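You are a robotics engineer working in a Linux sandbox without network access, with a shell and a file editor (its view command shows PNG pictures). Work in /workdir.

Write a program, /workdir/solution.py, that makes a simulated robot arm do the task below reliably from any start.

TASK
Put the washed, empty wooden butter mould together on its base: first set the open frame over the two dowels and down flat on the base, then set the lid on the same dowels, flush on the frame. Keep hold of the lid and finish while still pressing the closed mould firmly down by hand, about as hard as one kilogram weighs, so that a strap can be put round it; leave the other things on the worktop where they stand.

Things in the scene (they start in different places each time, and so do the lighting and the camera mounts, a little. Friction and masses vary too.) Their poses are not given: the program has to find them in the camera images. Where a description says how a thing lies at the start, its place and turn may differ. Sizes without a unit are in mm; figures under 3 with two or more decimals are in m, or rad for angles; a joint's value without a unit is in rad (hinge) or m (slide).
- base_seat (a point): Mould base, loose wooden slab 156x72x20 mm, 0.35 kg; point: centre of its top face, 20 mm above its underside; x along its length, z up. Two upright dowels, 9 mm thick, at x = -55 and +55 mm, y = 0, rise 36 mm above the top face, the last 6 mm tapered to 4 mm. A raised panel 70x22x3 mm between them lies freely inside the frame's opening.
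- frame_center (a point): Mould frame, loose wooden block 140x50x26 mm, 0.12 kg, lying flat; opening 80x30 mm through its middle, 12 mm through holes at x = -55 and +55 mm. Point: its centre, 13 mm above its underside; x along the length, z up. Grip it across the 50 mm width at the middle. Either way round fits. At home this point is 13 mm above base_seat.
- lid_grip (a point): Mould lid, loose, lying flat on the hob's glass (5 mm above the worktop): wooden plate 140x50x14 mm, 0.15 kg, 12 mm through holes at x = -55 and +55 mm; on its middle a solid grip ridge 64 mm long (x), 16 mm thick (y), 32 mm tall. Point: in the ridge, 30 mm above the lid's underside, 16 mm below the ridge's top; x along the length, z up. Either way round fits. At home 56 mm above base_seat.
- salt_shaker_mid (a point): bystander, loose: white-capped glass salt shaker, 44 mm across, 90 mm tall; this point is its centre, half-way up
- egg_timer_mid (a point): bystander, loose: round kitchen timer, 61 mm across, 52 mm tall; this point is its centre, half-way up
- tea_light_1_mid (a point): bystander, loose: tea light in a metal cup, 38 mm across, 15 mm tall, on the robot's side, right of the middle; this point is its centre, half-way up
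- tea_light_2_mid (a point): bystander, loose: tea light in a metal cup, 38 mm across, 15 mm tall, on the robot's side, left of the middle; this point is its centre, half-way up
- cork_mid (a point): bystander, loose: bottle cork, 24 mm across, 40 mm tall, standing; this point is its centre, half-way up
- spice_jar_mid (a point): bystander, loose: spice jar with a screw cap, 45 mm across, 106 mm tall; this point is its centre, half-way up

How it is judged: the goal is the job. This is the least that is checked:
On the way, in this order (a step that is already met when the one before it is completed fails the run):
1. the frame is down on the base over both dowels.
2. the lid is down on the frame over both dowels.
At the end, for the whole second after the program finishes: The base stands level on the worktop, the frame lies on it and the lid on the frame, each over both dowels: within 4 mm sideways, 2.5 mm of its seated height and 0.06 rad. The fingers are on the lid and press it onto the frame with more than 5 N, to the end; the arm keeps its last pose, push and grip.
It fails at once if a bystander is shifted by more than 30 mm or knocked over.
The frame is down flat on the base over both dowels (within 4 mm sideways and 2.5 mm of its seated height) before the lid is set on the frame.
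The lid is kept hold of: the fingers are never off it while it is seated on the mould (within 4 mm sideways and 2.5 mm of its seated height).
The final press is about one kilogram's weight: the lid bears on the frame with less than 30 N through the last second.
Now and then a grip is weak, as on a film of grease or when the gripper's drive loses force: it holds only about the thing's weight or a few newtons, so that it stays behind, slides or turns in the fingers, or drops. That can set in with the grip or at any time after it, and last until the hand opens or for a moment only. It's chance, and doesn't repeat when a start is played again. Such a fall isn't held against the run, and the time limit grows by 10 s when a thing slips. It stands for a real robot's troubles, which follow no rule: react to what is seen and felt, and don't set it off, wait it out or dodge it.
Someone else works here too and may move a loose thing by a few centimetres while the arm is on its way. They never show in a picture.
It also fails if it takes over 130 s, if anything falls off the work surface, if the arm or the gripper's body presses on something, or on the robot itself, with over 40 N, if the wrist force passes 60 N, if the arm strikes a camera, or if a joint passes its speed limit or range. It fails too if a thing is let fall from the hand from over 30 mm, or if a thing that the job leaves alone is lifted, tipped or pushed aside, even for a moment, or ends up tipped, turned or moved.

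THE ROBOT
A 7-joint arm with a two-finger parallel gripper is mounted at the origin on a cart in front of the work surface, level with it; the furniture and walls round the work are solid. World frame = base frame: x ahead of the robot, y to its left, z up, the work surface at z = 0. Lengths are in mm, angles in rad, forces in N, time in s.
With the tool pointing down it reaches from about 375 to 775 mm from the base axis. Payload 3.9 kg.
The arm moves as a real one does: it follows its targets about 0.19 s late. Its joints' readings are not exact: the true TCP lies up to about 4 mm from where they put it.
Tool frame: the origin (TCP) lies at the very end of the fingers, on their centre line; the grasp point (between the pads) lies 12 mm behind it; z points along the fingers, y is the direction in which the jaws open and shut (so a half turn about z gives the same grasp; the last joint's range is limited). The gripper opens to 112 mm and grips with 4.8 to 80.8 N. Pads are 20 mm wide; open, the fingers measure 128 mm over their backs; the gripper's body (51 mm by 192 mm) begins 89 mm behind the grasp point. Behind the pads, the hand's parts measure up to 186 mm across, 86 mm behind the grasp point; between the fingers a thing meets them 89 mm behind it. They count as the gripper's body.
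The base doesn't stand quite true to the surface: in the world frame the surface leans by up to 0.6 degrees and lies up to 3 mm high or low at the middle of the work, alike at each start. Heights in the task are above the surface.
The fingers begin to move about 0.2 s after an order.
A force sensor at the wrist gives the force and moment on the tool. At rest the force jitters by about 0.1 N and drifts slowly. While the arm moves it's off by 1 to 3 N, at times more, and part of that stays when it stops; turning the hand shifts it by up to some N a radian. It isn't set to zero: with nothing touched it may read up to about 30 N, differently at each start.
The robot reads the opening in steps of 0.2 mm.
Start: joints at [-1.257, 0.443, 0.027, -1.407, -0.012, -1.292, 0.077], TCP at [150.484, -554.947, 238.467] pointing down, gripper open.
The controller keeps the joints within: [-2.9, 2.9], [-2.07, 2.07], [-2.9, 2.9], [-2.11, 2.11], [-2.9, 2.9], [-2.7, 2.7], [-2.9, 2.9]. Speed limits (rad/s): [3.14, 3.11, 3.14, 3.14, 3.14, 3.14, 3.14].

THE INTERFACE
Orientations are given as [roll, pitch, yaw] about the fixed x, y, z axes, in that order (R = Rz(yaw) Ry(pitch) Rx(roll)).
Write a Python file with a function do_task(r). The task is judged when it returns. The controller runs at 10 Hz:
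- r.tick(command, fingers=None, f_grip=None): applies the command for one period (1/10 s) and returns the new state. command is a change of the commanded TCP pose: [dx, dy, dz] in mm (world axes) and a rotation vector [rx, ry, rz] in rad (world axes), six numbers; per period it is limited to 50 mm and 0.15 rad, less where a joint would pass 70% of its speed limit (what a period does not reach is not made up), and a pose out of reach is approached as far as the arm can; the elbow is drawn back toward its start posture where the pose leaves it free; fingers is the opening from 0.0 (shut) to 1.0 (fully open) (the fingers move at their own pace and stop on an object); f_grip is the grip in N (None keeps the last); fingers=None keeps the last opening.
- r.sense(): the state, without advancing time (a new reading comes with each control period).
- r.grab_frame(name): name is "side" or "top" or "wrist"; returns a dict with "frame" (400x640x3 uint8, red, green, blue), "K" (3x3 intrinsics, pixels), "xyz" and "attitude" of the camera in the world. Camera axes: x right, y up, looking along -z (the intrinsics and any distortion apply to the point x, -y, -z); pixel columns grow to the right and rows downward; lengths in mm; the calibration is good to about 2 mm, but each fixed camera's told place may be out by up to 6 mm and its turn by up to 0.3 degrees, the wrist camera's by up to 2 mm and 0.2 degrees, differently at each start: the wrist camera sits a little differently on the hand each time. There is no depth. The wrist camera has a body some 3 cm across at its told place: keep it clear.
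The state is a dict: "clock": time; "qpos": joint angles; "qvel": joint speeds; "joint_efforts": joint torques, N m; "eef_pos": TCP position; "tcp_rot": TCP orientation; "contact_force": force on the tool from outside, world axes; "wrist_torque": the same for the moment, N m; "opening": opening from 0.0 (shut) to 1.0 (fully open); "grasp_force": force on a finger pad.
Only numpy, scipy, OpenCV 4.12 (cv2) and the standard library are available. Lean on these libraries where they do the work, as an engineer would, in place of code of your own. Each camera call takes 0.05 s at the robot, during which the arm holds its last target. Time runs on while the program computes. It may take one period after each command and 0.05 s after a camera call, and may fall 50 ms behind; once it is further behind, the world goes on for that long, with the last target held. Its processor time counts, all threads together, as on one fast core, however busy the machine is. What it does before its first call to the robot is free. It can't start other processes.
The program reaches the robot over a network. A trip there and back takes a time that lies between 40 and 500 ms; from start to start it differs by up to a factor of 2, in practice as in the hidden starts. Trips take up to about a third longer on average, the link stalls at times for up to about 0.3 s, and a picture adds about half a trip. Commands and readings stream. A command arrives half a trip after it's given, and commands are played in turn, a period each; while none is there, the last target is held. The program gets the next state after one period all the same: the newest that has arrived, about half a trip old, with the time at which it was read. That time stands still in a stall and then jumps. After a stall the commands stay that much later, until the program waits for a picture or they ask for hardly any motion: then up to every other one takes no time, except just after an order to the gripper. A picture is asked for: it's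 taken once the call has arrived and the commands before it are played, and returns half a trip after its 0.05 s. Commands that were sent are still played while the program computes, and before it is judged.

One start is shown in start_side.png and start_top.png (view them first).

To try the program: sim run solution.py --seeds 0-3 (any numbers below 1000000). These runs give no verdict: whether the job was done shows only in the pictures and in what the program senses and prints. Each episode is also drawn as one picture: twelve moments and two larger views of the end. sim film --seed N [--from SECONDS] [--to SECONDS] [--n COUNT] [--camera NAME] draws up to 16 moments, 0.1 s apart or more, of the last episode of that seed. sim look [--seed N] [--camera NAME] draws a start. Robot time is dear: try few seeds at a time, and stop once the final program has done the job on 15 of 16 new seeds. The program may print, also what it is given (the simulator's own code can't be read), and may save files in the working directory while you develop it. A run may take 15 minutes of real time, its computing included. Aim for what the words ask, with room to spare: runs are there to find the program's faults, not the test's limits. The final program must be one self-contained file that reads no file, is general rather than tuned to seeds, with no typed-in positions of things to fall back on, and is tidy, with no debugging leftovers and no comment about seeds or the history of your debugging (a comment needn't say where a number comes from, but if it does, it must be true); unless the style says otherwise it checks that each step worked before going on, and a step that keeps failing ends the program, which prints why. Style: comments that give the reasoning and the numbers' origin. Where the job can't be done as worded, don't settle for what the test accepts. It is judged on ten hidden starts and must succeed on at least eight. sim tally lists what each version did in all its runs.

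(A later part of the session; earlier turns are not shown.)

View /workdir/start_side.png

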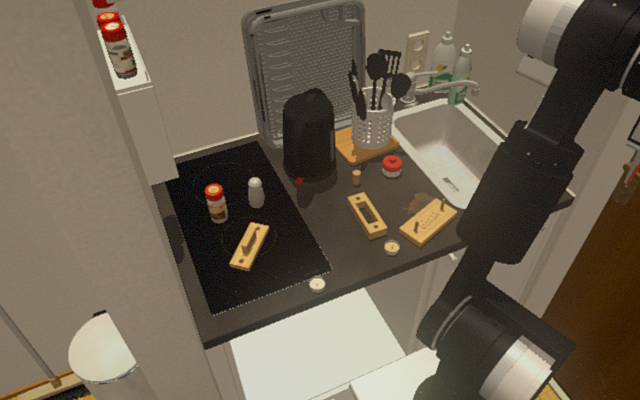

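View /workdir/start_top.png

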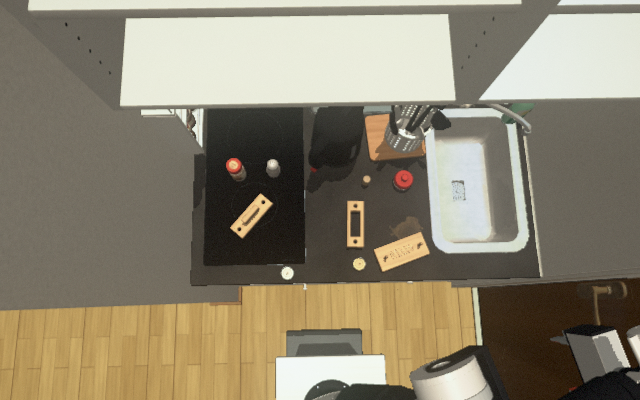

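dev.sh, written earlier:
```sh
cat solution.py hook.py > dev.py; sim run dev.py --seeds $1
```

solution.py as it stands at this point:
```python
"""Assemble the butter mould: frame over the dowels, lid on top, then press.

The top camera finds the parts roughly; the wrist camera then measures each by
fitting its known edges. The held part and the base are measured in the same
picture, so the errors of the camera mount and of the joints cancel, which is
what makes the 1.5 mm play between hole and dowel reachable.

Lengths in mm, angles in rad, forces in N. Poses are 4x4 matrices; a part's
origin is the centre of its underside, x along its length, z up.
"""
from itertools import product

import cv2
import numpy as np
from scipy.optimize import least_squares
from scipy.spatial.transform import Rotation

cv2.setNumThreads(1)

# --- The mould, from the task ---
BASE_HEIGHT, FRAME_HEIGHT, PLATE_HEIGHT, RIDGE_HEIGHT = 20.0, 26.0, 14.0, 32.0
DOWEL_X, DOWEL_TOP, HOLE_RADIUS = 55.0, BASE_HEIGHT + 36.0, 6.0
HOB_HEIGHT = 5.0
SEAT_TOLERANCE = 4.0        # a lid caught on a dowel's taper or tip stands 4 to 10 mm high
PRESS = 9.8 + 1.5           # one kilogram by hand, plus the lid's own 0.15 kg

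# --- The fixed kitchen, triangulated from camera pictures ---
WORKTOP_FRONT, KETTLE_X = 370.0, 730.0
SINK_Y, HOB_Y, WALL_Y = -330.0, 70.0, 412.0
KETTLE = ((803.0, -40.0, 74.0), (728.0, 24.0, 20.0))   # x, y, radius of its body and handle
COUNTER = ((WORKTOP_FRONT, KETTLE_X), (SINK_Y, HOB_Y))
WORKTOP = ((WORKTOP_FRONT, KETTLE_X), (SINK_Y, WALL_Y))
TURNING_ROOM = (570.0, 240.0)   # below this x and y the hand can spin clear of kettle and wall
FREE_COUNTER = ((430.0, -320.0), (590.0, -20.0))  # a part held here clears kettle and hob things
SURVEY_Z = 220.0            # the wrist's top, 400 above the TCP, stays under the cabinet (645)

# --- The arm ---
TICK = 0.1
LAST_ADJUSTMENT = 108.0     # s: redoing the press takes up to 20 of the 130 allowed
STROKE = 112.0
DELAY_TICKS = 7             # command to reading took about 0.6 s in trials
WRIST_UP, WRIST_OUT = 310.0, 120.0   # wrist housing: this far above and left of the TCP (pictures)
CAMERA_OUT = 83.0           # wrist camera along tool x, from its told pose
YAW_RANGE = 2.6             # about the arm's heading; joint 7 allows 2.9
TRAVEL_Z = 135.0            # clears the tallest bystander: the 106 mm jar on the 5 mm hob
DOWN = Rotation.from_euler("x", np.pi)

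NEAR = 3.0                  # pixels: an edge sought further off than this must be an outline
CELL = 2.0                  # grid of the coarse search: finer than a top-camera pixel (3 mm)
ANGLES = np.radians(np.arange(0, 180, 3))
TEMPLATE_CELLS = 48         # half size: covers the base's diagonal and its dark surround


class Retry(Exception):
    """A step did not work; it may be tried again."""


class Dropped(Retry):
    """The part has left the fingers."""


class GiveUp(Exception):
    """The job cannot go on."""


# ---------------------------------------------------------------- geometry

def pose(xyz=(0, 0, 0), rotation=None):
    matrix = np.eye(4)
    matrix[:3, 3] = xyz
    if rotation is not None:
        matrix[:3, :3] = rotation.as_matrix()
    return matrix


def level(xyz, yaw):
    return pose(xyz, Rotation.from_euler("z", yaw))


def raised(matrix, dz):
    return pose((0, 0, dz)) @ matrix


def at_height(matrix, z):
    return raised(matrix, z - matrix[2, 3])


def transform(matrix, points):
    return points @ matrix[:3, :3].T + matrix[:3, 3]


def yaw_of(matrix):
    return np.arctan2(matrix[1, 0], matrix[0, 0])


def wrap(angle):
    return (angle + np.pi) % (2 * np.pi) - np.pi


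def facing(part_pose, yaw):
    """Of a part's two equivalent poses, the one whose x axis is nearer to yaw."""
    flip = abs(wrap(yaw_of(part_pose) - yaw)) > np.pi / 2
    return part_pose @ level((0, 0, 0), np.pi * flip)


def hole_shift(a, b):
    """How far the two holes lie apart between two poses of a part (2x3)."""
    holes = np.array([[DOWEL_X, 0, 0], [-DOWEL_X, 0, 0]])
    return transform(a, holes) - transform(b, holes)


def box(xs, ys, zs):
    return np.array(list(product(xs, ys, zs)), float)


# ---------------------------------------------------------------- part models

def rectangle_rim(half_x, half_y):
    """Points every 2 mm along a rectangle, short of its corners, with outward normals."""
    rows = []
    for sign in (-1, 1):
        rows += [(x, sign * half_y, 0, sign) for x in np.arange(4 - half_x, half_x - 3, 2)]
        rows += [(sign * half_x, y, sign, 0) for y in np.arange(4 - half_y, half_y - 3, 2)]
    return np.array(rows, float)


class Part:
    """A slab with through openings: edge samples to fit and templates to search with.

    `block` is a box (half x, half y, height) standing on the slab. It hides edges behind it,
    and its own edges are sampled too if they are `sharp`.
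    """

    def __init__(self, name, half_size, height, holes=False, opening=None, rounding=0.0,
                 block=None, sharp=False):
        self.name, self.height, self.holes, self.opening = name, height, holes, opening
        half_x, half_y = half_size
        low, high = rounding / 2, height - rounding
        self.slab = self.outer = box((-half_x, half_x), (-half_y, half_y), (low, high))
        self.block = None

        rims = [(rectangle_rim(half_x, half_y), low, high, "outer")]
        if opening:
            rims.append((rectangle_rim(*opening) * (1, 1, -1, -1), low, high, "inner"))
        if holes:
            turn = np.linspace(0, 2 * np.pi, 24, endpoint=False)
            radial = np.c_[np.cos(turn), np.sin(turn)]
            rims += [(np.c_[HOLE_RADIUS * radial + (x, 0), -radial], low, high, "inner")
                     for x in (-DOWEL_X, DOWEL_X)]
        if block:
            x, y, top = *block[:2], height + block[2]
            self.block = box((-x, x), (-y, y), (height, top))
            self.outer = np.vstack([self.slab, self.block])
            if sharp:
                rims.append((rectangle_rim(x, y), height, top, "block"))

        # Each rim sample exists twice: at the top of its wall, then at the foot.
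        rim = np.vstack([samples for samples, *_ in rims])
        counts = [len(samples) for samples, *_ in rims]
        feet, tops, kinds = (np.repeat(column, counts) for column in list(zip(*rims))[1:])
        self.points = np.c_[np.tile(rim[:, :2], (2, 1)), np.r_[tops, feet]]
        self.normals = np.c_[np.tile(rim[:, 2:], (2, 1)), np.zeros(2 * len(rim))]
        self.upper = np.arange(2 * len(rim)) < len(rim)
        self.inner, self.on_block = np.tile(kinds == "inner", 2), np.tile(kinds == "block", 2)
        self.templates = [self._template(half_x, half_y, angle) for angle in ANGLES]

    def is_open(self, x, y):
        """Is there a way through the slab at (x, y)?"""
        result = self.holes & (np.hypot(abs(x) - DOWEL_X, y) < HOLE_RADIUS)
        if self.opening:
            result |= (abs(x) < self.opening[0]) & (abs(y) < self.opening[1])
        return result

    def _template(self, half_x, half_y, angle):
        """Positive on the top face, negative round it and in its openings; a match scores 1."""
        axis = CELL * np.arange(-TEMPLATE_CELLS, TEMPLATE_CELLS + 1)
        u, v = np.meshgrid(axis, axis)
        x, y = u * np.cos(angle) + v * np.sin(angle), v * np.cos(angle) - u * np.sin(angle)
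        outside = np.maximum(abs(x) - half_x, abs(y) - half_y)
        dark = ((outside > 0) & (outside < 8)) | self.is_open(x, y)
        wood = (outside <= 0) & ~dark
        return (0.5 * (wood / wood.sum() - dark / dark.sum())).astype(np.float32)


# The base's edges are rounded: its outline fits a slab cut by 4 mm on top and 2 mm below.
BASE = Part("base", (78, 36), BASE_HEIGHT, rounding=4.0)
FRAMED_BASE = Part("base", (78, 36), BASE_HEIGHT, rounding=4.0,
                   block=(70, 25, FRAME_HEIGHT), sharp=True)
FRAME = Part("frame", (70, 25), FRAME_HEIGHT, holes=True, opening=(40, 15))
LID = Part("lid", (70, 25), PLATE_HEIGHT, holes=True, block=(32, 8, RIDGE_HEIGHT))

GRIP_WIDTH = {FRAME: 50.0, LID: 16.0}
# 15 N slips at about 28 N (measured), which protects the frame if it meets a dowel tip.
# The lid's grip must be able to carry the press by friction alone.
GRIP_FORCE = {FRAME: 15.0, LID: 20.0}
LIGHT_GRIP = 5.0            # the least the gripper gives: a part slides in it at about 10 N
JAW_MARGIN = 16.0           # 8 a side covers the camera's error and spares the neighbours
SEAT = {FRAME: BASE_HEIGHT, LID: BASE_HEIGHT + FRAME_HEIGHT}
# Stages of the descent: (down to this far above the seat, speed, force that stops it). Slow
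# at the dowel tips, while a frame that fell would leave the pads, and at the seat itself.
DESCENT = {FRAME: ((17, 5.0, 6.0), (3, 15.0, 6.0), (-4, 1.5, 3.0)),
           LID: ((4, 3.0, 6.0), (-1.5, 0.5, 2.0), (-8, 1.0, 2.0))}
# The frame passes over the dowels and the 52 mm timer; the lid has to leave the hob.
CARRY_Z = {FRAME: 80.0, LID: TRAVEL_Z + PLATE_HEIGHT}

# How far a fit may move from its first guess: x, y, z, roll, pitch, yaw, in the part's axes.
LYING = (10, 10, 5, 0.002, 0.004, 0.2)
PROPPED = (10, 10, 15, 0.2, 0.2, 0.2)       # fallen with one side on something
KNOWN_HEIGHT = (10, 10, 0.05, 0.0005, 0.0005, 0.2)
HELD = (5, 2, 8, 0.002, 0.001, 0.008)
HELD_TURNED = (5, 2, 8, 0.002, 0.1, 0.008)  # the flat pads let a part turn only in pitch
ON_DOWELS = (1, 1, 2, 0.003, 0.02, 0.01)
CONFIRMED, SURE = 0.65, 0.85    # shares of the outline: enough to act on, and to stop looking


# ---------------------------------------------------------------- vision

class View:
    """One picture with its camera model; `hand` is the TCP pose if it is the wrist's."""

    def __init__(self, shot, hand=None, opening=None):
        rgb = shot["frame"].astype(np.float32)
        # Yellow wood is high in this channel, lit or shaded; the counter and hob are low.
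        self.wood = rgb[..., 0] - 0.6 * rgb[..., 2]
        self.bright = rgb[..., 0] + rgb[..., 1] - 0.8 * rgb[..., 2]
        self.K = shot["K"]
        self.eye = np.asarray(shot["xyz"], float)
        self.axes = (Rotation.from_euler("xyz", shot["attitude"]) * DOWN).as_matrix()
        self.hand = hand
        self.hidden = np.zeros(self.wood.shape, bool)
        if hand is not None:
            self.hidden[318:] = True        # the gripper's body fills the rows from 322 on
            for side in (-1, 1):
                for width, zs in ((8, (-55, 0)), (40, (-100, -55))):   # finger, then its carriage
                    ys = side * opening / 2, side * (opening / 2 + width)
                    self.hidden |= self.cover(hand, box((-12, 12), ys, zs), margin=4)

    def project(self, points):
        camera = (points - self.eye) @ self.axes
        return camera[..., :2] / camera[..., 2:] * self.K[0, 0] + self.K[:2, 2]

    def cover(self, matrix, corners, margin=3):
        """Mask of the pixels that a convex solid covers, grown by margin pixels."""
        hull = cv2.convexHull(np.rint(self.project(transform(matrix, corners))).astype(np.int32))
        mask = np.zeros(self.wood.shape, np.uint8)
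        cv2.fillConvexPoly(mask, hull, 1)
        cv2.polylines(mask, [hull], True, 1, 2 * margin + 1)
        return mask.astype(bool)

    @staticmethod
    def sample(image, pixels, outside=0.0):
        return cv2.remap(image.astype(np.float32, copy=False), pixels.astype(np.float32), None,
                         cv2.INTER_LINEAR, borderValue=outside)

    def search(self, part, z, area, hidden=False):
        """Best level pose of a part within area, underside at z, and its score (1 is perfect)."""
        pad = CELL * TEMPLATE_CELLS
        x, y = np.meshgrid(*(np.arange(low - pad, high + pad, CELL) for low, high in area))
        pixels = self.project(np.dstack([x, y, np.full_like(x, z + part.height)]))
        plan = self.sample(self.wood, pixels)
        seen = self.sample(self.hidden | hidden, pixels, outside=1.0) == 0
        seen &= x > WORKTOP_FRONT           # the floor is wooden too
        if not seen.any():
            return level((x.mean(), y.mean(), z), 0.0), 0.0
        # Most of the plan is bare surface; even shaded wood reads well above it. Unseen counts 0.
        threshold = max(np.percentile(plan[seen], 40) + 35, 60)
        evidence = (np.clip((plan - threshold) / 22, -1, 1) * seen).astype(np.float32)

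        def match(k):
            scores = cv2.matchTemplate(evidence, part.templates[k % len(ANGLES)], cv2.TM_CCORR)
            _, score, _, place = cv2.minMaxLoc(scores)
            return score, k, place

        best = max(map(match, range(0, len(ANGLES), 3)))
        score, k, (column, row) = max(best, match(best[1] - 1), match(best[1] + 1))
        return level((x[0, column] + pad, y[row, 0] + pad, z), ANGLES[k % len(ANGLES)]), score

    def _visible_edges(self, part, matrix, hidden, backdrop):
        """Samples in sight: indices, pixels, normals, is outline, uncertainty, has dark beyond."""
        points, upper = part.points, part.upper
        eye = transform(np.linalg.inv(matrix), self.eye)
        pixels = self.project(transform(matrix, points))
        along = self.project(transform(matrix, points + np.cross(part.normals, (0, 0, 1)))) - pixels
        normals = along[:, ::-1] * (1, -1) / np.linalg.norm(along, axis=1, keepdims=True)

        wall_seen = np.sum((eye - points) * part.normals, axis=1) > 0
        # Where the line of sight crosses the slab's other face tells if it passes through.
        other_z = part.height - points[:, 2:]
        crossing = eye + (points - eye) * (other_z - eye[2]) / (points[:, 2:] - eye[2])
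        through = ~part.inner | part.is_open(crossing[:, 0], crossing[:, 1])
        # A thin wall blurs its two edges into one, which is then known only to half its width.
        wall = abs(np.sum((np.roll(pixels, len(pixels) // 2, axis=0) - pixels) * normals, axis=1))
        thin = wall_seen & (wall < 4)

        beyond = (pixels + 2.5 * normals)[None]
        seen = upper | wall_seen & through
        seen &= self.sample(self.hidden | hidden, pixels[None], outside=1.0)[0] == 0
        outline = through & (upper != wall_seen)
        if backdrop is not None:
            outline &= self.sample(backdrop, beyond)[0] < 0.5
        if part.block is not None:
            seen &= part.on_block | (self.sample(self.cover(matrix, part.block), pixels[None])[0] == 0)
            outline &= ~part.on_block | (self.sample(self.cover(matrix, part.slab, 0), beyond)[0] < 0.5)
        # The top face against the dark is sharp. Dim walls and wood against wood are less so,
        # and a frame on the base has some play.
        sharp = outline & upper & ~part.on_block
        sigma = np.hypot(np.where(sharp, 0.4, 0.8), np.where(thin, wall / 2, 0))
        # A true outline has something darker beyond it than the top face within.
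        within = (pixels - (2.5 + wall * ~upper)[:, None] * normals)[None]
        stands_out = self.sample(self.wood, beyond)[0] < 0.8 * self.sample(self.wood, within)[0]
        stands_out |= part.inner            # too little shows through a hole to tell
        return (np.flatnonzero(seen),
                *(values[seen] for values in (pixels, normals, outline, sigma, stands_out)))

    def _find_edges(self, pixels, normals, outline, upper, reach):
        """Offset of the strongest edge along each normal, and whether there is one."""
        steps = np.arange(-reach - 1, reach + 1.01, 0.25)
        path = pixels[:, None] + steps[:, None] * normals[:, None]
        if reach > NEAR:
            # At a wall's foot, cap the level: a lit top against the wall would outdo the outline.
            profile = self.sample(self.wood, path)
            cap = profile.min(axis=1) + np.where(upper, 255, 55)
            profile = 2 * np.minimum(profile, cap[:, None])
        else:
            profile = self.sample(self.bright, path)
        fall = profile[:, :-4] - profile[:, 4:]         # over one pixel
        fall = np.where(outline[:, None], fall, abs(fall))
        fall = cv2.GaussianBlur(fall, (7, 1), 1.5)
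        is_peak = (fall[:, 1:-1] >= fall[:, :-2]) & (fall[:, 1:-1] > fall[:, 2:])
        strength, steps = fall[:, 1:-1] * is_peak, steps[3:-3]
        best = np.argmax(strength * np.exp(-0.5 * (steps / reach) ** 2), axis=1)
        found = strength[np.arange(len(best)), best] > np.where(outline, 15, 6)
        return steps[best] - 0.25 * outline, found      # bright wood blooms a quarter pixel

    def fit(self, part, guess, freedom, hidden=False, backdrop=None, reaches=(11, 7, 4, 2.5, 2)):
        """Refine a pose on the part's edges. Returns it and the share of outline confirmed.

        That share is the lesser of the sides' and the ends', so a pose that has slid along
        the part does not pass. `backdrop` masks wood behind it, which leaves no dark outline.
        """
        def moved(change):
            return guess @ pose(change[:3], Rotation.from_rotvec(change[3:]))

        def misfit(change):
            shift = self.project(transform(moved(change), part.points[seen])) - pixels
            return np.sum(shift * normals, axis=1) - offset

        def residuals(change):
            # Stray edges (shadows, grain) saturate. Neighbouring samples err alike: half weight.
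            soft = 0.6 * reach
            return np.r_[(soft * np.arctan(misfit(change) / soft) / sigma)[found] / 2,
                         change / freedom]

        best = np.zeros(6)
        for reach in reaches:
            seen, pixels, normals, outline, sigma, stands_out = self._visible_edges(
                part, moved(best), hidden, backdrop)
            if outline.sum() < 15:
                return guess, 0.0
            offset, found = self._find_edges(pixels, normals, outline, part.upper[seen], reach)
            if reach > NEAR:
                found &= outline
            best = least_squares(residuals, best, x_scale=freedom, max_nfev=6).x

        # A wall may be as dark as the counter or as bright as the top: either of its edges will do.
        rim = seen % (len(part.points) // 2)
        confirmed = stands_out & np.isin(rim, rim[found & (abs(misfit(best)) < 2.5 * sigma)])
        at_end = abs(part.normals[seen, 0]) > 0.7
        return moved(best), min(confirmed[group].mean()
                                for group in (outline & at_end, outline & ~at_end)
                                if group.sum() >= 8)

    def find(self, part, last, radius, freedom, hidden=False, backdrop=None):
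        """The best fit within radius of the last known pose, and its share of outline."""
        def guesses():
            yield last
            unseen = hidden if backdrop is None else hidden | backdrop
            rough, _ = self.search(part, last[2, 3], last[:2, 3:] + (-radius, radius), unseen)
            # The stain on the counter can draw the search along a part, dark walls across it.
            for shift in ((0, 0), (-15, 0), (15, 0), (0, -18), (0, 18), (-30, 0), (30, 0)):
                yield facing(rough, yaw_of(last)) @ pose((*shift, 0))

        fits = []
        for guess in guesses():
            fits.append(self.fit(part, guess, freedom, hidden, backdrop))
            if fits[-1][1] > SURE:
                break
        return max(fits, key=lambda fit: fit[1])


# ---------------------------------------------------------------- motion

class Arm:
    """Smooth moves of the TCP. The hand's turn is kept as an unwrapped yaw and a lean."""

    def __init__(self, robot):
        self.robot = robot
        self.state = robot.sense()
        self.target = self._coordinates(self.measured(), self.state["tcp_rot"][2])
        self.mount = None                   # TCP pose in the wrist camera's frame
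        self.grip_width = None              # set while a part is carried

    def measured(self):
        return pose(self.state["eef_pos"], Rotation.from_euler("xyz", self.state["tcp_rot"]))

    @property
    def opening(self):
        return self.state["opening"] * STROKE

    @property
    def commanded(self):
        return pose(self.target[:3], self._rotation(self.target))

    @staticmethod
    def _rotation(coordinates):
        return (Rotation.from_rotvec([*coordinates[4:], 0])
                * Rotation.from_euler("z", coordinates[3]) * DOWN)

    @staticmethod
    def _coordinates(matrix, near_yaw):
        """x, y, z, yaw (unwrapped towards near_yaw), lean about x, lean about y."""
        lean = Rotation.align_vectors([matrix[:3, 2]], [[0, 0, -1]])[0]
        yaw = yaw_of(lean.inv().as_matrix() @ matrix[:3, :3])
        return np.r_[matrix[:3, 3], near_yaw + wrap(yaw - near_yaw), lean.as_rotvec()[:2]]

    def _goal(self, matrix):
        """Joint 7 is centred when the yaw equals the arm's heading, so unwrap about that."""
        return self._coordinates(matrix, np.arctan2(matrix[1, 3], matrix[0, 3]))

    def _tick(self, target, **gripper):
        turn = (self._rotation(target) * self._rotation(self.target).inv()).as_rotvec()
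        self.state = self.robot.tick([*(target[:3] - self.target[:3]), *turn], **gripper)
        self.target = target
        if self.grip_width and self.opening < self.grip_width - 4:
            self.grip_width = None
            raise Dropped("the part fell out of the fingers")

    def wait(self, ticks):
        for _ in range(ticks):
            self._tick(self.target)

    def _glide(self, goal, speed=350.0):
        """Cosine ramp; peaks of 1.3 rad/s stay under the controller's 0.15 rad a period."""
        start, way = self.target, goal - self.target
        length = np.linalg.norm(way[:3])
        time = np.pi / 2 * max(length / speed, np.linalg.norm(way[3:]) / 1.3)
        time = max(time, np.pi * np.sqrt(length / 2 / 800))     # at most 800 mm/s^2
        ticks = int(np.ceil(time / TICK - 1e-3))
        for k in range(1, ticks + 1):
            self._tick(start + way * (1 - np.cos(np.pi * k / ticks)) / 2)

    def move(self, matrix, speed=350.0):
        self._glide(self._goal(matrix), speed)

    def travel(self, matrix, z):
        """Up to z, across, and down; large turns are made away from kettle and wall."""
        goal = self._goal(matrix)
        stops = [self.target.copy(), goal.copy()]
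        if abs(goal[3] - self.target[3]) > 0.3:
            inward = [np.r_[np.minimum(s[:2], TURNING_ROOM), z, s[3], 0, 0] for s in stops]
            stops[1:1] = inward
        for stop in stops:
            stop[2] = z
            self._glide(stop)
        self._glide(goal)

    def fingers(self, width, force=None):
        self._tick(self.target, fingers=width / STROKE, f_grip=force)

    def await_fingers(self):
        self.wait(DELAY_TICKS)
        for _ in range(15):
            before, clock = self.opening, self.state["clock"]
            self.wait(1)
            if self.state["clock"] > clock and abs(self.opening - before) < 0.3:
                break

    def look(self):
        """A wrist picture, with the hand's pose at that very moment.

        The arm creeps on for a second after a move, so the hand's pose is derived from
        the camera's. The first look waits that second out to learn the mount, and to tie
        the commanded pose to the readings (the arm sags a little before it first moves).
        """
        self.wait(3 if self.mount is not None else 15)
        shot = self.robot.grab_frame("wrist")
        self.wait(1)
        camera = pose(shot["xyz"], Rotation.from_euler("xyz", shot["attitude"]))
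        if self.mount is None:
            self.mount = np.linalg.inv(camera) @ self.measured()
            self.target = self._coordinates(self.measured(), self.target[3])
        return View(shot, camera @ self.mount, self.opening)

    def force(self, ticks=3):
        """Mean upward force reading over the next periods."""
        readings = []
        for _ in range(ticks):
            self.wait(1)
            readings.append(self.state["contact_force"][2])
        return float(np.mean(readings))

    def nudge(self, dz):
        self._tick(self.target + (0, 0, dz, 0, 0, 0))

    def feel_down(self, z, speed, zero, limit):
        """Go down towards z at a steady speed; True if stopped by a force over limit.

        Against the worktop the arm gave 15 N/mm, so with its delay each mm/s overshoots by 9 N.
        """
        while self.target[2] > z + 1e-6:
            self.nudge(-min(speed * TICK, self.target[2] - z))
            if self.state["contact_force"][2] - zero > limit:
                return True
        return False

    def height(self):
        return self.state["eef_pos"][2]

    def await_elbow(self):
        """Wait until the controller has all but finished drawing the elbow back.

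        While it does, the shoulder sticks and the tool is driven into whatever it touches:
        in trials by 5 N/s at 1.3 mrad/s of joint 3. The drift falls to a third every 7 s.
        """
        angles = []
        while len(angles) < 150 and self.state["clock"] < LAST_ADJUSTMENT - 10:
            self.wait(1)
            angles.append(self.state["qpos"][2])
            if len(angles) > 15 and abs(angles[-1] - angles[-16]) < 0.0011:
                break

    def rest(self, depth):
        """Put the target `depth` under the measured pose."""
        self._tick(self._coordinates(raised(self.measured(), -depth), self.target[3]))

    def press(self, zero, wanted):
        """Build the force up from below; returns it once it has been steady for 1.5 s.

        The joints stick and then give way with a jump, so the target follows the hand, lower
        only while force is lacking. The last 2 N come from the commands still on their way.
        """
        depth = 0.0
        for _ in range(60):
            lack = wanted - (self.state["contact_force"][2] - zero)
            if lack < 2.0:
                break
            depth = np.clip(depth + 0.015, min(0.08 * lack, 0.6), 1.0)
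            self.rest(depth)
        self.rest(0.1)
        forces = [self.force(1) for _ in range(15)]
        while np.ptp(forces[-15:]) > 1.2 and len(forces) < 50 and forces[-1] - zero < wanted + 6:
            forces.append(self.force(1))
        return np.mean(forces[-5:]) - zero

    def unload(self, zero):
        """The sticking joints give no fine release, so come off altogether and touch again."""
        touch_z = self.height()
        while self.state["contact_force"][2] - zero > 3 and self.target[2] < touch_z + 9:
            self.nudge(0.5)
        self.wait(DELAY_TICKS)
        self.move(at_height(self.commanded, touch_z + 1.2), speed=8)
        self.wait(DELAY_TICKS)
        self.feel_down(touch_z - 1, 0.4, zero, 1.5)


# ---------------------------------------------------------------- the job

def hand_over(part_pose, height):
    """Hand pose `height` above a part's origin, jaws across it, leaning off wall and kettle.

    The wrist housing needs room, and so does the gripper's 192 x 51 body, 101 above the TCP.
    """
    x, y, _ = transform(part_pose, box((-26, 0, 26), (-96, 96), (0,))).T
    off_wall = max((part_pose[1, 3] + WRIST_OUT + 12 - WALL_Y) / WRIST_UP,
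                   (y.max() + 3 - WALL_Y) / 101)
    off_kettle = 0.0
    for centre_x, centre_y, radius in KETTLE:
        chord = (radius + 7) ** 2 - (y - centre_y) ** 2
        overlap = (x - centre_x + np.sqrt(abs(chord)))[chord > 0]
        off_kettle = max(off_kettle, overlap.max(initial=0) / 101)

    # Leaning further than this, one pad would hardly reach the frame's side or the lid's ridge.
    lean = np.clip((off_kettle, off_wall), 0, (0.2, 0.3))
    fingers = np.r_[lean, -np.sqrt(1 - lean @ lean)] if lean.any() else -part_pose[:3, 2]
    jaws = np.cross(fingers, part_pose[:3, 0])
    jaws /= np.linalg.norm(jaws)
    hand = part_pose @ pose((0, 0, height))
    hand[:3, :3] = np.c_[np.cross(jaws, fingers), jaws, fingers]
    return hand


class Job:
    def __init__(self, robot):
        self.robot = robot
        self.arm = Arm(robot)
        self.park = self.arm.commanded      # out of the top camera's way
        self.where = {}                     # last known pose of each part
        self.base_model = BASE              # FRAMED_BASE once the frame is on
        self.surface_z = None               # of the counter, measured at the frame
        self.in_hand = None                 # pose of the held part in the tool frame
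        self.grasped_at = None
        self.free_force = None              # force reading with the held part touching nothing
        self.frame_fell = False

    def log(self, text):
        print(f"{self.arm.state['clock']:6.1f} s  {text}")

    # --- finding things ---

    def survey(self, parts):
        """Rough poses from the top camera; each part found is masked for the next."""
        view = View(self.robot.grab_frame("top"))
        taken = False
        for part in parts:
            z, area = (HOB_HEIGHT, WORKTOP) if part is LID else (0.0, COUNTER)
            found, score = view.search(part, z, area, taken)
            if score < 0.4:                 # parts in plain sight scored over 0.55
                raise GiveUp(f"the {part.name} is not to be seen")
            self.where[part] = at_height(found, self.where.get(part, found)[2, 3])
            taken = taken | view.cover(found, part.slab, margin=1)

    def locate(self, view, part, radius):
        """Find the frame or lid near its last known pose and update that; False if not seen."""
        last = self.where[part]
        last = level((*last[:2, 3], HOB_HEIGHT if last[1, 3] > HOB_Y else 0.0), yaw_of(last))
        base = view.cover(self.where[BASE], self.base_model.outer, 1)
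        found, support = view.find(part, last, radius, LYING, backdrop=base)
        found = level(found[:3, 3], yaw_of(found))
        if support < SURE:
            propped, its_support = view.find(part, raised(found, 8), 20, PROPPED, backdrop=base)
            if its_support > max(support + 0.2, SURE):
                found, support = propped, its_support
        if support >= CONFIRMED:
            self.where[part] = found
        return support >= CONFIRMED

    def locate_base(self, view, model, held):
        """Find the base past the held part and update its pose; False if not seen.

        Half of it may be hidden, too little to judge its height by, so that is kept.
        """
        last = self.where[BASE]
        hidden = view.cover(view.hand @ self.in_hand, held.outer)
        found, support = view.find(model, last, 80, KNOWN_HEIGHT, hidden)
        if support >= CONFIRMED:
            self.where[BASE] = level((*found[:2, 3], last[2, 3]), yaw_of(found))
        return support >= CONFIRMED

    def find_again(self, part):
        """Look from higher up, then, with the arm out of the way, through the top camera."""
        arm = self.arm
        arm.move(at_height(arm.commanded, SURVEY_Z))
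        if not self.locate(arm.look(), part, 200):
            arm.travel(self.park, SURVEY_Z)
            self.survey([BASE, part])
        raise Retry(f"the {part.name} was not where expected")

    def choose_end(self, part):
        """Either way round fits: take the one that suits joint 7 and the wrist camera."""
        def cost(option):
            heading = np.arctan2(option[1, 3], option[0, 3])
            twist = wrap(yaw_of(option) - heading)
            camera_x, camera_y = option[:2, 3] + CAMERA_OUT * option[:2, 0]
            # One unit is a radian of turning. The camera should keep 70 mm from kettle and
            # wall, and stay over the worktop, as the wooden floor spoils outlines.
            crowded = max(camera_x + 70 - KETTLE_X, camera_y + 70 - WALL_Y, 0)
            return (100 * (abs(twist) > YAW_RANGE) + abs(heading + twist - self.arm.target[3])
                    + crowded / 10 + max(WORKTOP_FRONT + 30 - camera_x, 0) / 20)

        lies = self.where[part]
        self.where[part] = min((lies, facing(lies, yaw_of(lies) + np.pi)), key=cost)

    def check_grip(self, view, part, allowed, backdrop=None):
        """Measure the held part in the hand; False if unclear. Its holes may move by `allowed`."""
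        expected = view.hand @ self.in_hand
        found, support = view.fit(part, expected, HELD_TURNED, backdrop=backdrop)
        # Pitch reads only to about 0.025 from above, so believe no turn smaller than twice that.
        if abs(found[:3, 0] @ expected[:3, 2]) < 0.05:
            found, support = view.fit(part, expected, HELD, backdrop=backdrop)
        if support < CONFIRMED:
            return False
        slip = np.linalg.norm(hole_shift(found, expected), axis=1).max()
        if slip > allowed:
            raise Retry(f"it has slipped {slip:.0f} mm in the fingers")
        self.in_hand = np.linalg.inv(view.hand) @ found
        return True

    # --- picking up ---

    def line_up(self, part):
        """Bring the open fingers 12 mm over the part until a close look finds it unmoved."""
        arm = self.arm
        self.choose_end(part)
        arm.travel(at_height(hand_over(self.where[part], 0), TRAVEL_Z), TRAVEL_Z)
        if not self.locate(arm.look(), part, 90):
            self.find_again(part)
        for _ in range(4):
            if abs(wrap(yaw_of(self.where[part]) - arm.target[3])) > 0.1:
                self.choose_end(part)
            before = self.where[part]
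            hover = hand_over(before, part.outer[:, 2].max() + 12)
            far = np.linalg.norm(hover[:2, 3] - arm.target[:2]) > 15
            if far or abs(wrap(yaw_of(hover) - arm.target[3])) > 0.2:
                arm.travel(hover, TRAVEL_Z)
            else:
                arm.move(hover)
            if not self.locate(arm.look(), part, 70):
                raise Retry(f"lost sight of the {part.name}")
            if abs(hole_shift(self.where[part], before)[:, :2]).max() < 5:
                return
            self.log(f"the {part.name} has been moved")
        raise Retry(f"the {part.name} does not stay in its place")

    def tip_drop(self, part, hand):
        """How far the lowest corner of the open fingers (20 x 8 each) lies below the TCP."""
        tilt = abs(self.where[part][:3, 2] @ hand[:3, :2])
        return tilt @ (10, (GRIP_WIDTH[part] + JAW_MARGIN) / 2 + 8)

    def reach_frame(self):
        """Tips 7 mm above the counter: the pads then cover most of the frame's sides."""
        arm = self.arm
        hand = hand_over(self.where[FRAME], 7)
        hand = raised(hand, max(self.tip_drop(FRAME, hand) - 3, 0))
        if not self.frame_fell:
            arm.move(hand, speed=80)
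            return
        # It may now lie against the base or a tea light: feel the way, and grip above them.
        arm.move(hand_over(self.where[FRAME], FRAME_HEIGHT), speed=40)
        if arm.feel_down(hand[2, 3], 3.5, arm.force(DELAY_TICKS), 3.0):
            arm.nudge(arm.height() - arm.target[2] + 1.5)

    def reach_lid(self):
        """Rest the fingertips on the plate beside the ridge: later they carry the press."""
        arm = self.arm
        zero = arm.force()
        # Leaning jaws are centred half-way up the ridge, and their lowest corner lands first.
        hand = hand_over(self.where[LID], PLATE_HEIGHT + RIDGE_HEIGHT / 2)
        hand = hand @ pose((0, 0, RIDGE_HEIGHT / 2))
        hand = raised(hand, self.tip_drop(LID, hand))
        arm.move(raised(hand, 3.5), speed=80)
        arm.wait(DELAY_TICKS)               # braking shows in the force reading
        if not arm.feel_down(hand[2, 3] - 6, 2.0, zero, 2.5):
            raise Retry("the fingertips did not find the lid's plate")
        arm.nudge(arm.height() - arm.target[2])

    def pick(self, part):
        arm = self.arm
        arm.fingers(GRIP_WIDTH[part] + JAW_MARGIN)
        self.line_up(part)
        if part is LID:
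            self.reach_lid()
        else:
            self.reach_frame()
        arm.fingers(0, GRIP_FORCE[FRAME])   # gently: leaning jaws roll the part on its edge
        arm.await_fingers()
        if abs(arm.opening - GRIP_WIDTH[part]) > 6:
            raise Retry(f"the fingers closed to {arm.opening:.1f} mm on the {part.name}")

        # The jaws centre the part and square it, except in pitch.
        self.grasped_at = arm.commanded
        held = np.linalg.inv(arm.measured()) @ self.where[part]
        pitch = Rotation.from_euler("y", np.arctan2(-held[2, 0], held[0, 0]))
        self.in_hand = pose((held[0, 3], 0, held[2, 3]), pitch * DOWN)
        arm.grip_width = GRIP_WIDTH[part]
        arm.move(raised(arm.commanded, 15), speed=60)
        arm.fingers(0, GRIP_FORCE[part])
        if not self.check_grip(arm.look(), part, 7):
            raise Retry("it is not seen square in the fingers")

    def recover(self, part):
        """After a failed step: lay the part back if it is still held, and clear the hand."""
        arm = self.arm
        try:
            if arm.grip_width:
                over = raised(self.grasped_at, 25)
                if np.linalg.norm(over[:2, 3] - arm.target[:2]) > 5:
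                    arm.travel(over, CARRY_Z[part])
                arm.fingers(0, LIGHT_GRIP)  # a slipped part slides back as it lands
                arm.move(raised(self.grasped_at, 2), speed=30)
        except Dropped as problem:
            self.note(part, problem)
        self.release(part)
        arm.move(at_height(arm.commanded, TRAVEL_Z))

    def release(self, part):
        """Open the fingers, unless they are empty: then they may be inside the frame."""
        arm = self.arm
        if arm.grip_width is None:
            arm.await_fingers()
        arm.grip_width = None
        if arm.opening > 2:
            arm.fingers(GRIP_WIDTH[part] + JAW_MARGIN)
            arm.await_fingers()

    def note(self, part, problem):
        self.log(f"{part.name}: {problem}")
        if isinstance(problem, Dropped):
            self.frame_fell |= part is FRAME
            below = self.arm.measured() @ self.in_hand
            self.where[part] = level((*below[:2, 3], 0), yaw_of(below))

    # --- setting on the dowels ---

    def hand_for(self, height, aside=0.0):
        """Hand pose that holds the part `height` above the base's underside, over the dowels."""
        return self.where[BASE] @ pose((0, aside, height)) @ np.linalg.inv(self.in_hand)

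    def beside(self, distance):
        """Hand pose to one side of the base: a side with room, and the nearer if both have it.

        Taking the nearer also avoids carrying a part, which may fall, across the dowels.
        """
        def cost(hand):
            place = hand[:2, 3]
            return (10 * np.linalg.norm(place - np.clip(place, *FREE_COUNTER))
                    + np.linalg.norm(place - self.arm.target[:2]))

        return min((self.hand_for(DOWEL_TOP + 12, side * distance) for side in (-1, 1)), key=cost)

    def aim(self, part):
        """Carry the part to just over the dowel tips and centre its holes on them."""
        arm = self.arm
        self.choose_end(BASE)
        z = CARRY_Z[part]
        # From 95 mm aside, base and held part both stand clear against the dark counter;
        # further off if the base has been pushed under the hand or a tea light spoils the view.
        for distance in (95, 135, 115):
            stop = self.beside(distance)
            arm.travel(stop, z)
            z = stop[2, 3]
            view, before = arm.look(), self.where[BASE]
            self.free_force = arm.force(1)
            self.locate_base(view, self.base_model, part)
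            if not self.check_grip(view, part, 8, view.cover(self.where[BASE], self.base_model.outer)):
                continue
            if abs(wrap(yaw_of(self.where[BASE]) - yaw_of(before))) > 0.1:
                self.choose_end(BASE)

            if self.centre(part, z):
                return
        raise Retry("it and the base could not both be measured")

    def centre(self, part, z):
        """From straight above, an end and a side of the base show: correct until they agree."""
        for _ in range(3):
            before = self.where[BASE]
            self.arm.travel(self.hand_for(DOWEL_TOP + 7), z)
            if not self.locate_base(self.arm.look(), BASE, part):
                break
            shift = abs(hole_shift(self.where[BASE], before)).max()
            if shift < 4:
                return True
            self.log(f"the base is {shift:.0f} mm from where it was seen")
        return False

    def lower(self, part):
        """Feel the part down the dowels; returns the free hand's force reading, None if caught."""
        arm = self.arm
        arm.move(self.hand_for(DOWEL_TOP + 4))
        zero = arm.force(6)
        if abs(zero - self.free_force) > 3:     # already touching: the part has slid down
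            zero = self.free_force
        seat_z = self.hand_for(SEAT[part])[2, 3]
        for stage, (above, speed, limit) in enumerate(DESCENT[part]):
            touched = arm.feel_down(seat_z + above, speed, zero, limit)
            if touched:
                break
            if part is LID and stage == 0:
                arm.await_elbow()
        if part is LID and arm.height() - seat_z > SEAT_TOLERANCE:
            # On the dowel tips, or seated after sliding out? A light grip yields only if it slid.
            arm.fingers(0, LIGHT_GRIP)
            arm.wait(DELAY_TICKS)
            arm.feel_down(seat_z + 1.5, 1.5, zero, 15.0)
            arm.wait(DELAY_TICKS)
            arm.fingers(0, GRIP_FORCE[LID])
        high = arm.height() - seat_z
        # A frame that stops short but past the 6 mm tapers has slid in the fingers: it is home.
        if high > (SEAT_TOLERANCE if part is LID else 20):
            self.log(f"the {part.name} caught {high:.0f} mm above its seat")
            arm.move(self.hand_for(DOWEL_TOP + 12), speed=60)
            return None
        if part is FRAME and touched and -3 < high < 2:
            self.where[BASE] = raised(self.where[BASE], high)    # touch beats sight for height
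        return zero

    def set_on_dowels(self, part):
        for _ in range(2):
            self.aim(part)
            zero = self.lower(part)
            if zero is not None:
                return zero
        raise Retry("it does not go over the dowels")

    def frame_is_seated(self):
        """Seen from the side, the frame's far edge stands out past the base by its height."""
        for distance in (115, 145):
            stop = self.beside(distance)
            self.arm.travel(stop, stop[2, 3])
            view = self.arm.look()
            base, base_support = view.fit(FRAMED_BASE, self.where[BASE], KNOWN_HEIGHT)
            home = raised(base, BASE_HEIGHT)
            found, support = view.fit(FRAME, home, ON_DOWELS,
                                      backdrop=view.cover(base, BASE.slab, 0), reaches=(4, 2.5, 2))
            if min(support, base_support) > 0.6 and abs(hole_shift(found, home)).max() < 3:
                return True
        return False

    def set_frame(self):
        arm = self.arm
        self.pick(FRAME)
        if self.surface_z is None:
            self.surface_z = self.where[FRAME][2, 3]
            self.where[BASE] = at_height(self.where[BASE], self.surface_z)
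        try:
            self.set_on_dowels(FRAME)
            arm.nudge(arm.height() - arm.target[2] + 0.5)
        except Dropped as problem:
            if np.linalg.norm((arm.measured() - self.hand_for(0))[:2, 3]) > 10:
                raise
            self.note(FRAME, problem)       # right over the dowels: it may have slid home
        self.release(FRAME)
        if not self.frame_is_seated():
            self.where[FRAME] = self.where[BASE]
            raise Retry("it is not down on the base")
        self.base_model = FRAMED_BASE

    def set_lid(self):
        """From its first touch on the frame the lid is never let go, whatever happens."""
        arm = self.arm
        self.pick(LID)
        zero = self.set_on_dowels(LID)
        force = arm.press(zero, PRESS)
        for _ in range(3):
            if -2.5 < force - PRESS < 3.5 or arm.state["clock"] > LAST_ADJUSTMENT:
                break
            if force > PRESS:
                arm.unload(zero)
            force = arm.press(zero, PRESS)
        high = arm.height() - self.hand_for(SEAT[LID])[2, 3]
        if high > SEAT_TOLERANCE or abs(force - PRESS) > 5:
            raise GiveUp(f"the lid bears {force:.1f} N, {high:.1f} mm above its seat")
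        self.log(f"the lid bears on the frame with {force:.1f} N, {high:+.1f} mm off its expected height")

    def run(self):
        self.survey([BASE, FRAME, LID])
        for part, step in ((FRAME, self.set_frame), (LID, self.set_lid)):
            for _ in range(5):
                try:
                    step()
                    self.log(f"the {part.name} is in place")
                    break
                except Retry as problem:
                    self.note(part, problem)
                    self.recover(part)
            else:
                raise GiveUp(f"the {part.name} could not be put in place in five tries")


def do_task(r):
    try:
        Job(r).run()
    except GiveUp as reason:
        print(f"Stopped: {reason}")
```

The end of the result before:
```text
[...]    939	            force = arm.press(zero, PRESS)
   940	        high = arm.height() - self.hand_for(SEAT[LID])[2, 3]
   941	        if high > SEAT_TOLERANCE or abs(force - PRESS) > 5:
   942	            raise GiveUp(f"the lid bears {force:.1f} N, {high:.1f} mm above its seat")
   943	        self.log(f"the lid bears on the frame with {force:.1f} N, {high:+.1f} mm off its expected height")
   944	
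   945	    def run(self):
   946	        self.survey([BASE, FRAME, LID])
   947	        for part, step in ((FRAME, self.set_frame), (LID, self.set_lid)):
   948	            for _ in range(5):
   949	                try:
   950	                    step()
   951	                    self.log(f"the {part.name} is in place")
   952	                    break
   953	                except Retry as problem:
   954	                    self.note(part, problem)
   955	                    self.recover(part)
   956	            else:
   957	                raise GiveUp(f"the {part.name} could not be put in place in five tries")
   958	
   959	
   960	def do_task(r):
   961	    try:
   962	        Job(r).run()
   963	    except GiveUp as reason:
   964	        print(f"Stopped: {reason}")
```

```bash
cd /workdir && python3 - <<'E'
s=open('solution.py').read()
def rep(a,b):
    global s
    assert s.count(a)==1,a
    s=s.replace(a,b)
rep("""            seen &= part.on_block | (self.sample(self.cover(matrix, part.block), pixels[None])[0] == 0)
            outline &= ~part.on_block | (self.sample(self.cover(matrix, part.slab, 0), beyond)[0] < 0.5)
""","""            block, slab = self.cover(matrix, part.block), self.cover(matrix, part.slab, 0)
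            seen &= part.on_block | (self.sample(block, pixels[None])[0] == 0)
            outline &= ~part.on_block | (self.sample(slab, beyond)[0] < 0.5)
""")
rep("""            if not self.check_grip(view, part, 8, view.cover(self.where[BASE], self.base_model.outer)):
""","""            base = view.cover(self.where[BASE], self.base_model.outer)
            if not self.check_grip(view, part, 8, backdrop=base):
""")
rep("""        self.log(f"the lid bears on the frame with {force:.1f} N, {high:+.1f} mm off its expected height")
""","""        self.log(f"the lid bears {force:.1f} N, {high:+.1f} mm off its expected height")
""")
rep("# --- The fixed kitchen, triangulated from camera pictures ---","# --- The fixed kitchen, measured in camera pictures (the kettle also by touch) ---")
rep("""WRIST_UP, WRIST_OUT = 310.0, 120.0   # wrist housing: this far above and left of the TCP (pictures)""","""WRIST_UP, WRIST_OUT = 310.0, 120.0   # wrist housing: about this far above and left of the TCP""")
rep("""LIGHT_GRIP = 5.0            # the least the gripper gives: a part slides in it at about 10 N""","""LIGHT_GRIP = 5.0            # near the gripper's least; a third of the above, so should slip at 10 N""")
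rep('''"""From its first touch on the frame the lid is never let go, whatever happens."""''','''"""Once the lid is seated the fingers stay shut on it, even if the press goes wrong."""''')
rep("""                self.choose_end(BASE)

            if self.centre""","""                self.choose_end(BASE)
            if self.centre""")
rep("near the gripper's least; a third of the above, so should slip at 10 N","near the gripper's least; by that ratio it slips at about 10 N")
open('solution.py','w').write(s)
E
awk 'length>100{print FILENAME":"FNR}' solution.py; python3 -m pyflakes solution.py; sim run solution.py --seeds 100-103
```

```text
seed 100: ran (83.83 s, 0.42 s of it while the program computed)
  peaks (forces smoothed over 0.04 s; joint_speed as a share of its limit): {'wrist_N': 13.23, 'joint_speed': 0.4}
  printed:
      33.9 s  the frame is in place
      82.1 s  the lid bears 13.9 N, -0.0 mm off its expected height
      82.1 s  the lid is in place
seed 101: ran (75.05 s, 0.1 s of it while the program computed)
  peaks (forces smoothed over 0.04 s; joint_speed as a share of its limit): {'wrist_N': 15.46, 'joint_speed': 0.5}
  printed:
      30.5 s  the frame is in place
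      73.3 s  the lid bears 14.6 N, +0.1 mm off its expected height
      73.3 s  the lid is in place
seed 102: ran (70.18 s, 0.11 s of it while the program computed)
  peaks (forces smoothed over 0.04 s; joint_speed as a share of its limit): {'wrist_N': 27.8, 'joint_speed': 0.5}; upsets: ['mould_frame was moved 26 mm at 3.6 s']
  printed:
      29.4 s  the frame is in place
      68.6 s  the lid bears 12.1 N, -0.1 mm off its expected height
      68.6 s  the lid is in place
seed 103: ran (70.23 s, 0.15 s of it while the program computed)
  peaks (forces smoothed over 0.04 s; joint_speed as a share of its limit): {'wrist_N': 11.77, 'joint_speed': 0.34}; upsets: ['mould_frame was moved 18 mm at 3.2 s']
  printed:
      28.4 s  the frame is in place
      68.6 s  the lid bears 12.1 N, -0.1 mm off its expected height
      68.6 s  the lid is in place
seed 100 drawn, picture: /workdir/pics/film_43_100.png
seed 101 drawn, picture: /workdir/pics/film_43_101.png
seed 102 drawn, picture: /workdir/pics/film_43_102.png
seed 103 drawn, picture: /workdir/pics/film_43_103.png
4 run
```

View /workdir/pics/film_43_102.png

```bash
cd /workdir && cat lg.py dev.sh; cat hook.py; python3 -c "
import cv2;print(cv2.imread('pics/film_43_102.png').shape)"
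```

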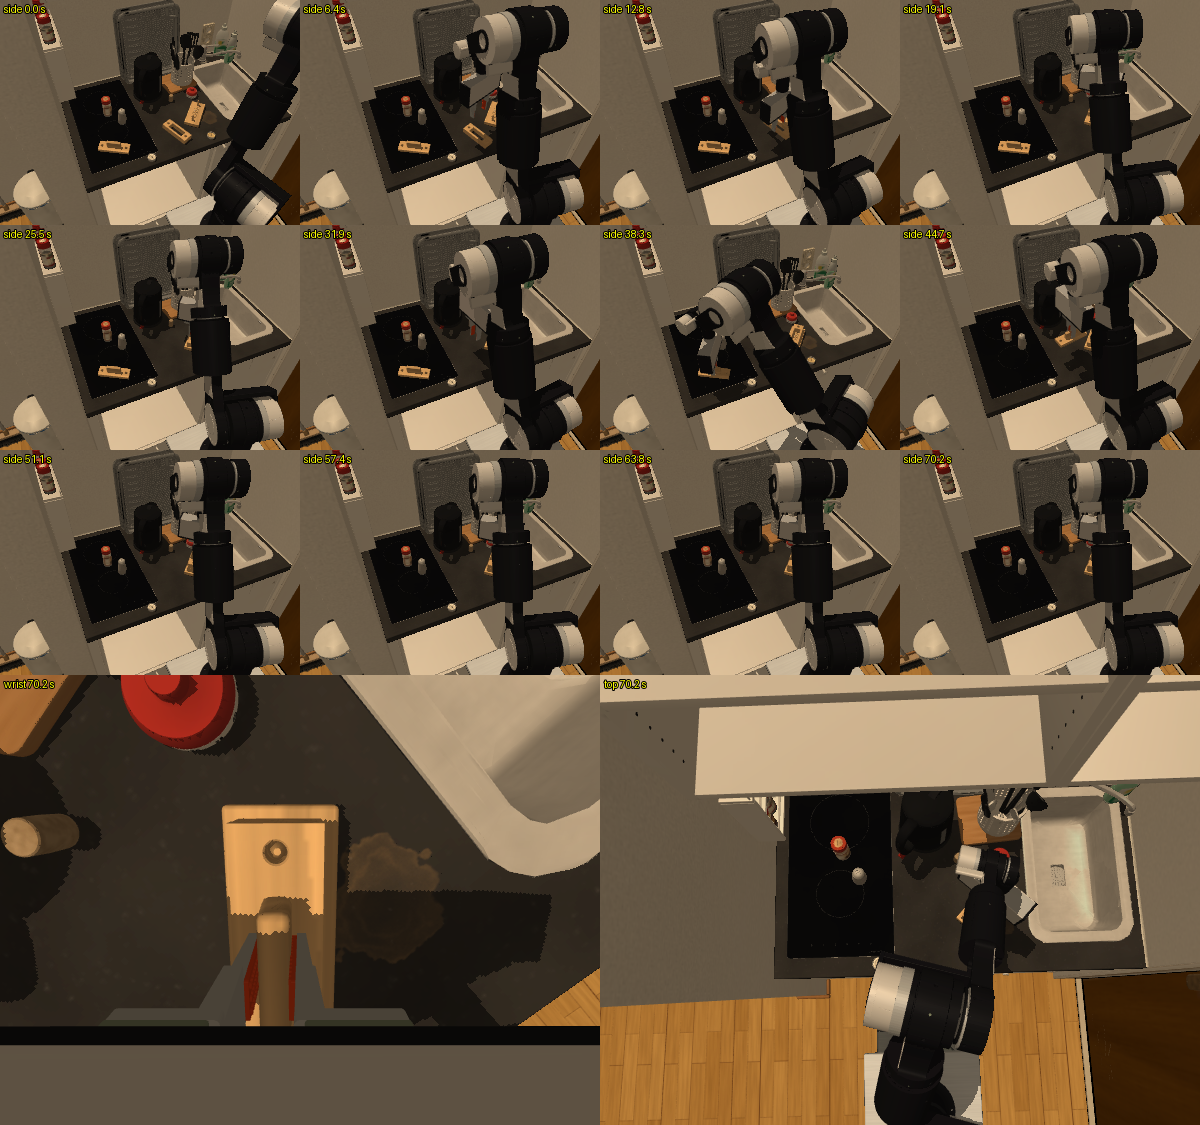

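```text
import pickle,sys,numpy as np
np.set_printoptions(precision=2,suppress=True,linewidth=200)
l=pickle.load(open(f'data/log_{sys.argv[1]}.pkl','rb'));P=np.array([150.484,-554.947,238.467]);st=int(sys.argv[4]) if len(sys.argv)>4 else 1
for i,(c,k,s) in enumerate(l):
    P=P+c[:3]
    if float(sys.argv[2])<s['clock']<float(sys.argv[3]) and (i%st==0 or k):print(round(s['clock'],2),P,s['eef_pos']-P,s['contact_force'],s['wrist_torque'],(s['tcp_rot'][:2]*1000+[0,0])%3141.59,round(s['opening']*112,1),round(s['grasp_force'],1),k or '')
cat solution.py hook.py > dev.py; sim run dev.py --seeds $1

# ---- development recorder
import pickle, hashlib
_task=do_task; np.set_printoptions(suppress=True,linewidth=200)
def do_task(r):
    class R:
        def __init__(s): s.id=None; s.n=0; s.log=[]; s.st=None
        def sense(s):
            s.st=r.sense()
            if s.id is None:
                s.id=hashlib.md5(s.st['contact_force'].tobytes()).hexdigest()[:4]; print('ID',s.id)
            return s.st
        def tick(s,c,**k):
            s.st=r.tick(c,**k); s.log.append((c,k,s.st))
            if len(s.log)%20==0: s.dump()
            return s.st
        def dump(s): pickle.dump(s.log,open(f'/workdir/data/log_{s.id}.pkl','wb'))
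        def grab_frame(s,n):
            f=r.grab_frame(n); g=dict(f); g['s']=r.sense(); pickle.dump(g,open(f'/workdir/data/v_{s.id}_{s.n:02d}.pkl','wb')); s.n+=1; return f
    x=R()
    try:
        _task(x); f0=x.st['contact_force'][2]; print('      after',np.round([x.tick([0]*6)['contact_force'][2]-f0 for _ in range(20)][3::4],1))
    finally: x.dump()
_fit=View.fit
def fit(self,part,guess,freedom,*a,**k):
    m,s=_fit(self,part,guess,freedom,*a,**k)
    nm={LYING:'ly',PROPPED:'PROP',KNOWN_HEIGHT:'kh',HELD:'held',HELD_TURNED:'turn',ON_DOWELS:'dow'}[freedom]
    if nm in('held','turn'):
        h=np.linalg.inv(self.hand)@m
        if nm=='held' or s<.8: print('     ',nm,part.name,h[:3,3].round(1),round(h[2,0],3),round(h[1,0],3),round(s,2))
    elif s<.9 or nm in('PROP','ly'): print('     ',nm,part.name,m[:3,3].round(1),round(yaw_of(m),3),m[:2,2].round(2) if nm=='PROP' else '',round(s,2))
    return m,s
View.fit=fit
_lower=Job.lower
def lower(self,part):
    z=self.hand_for(SEAT[part])[2,3];o=_lower(self,part);print('      contact',round(self.arm.height()-z,2),'t',round(self.arm.state['clock'],1));return o
Job.lower=lower
(1125, 1200, 3)
```

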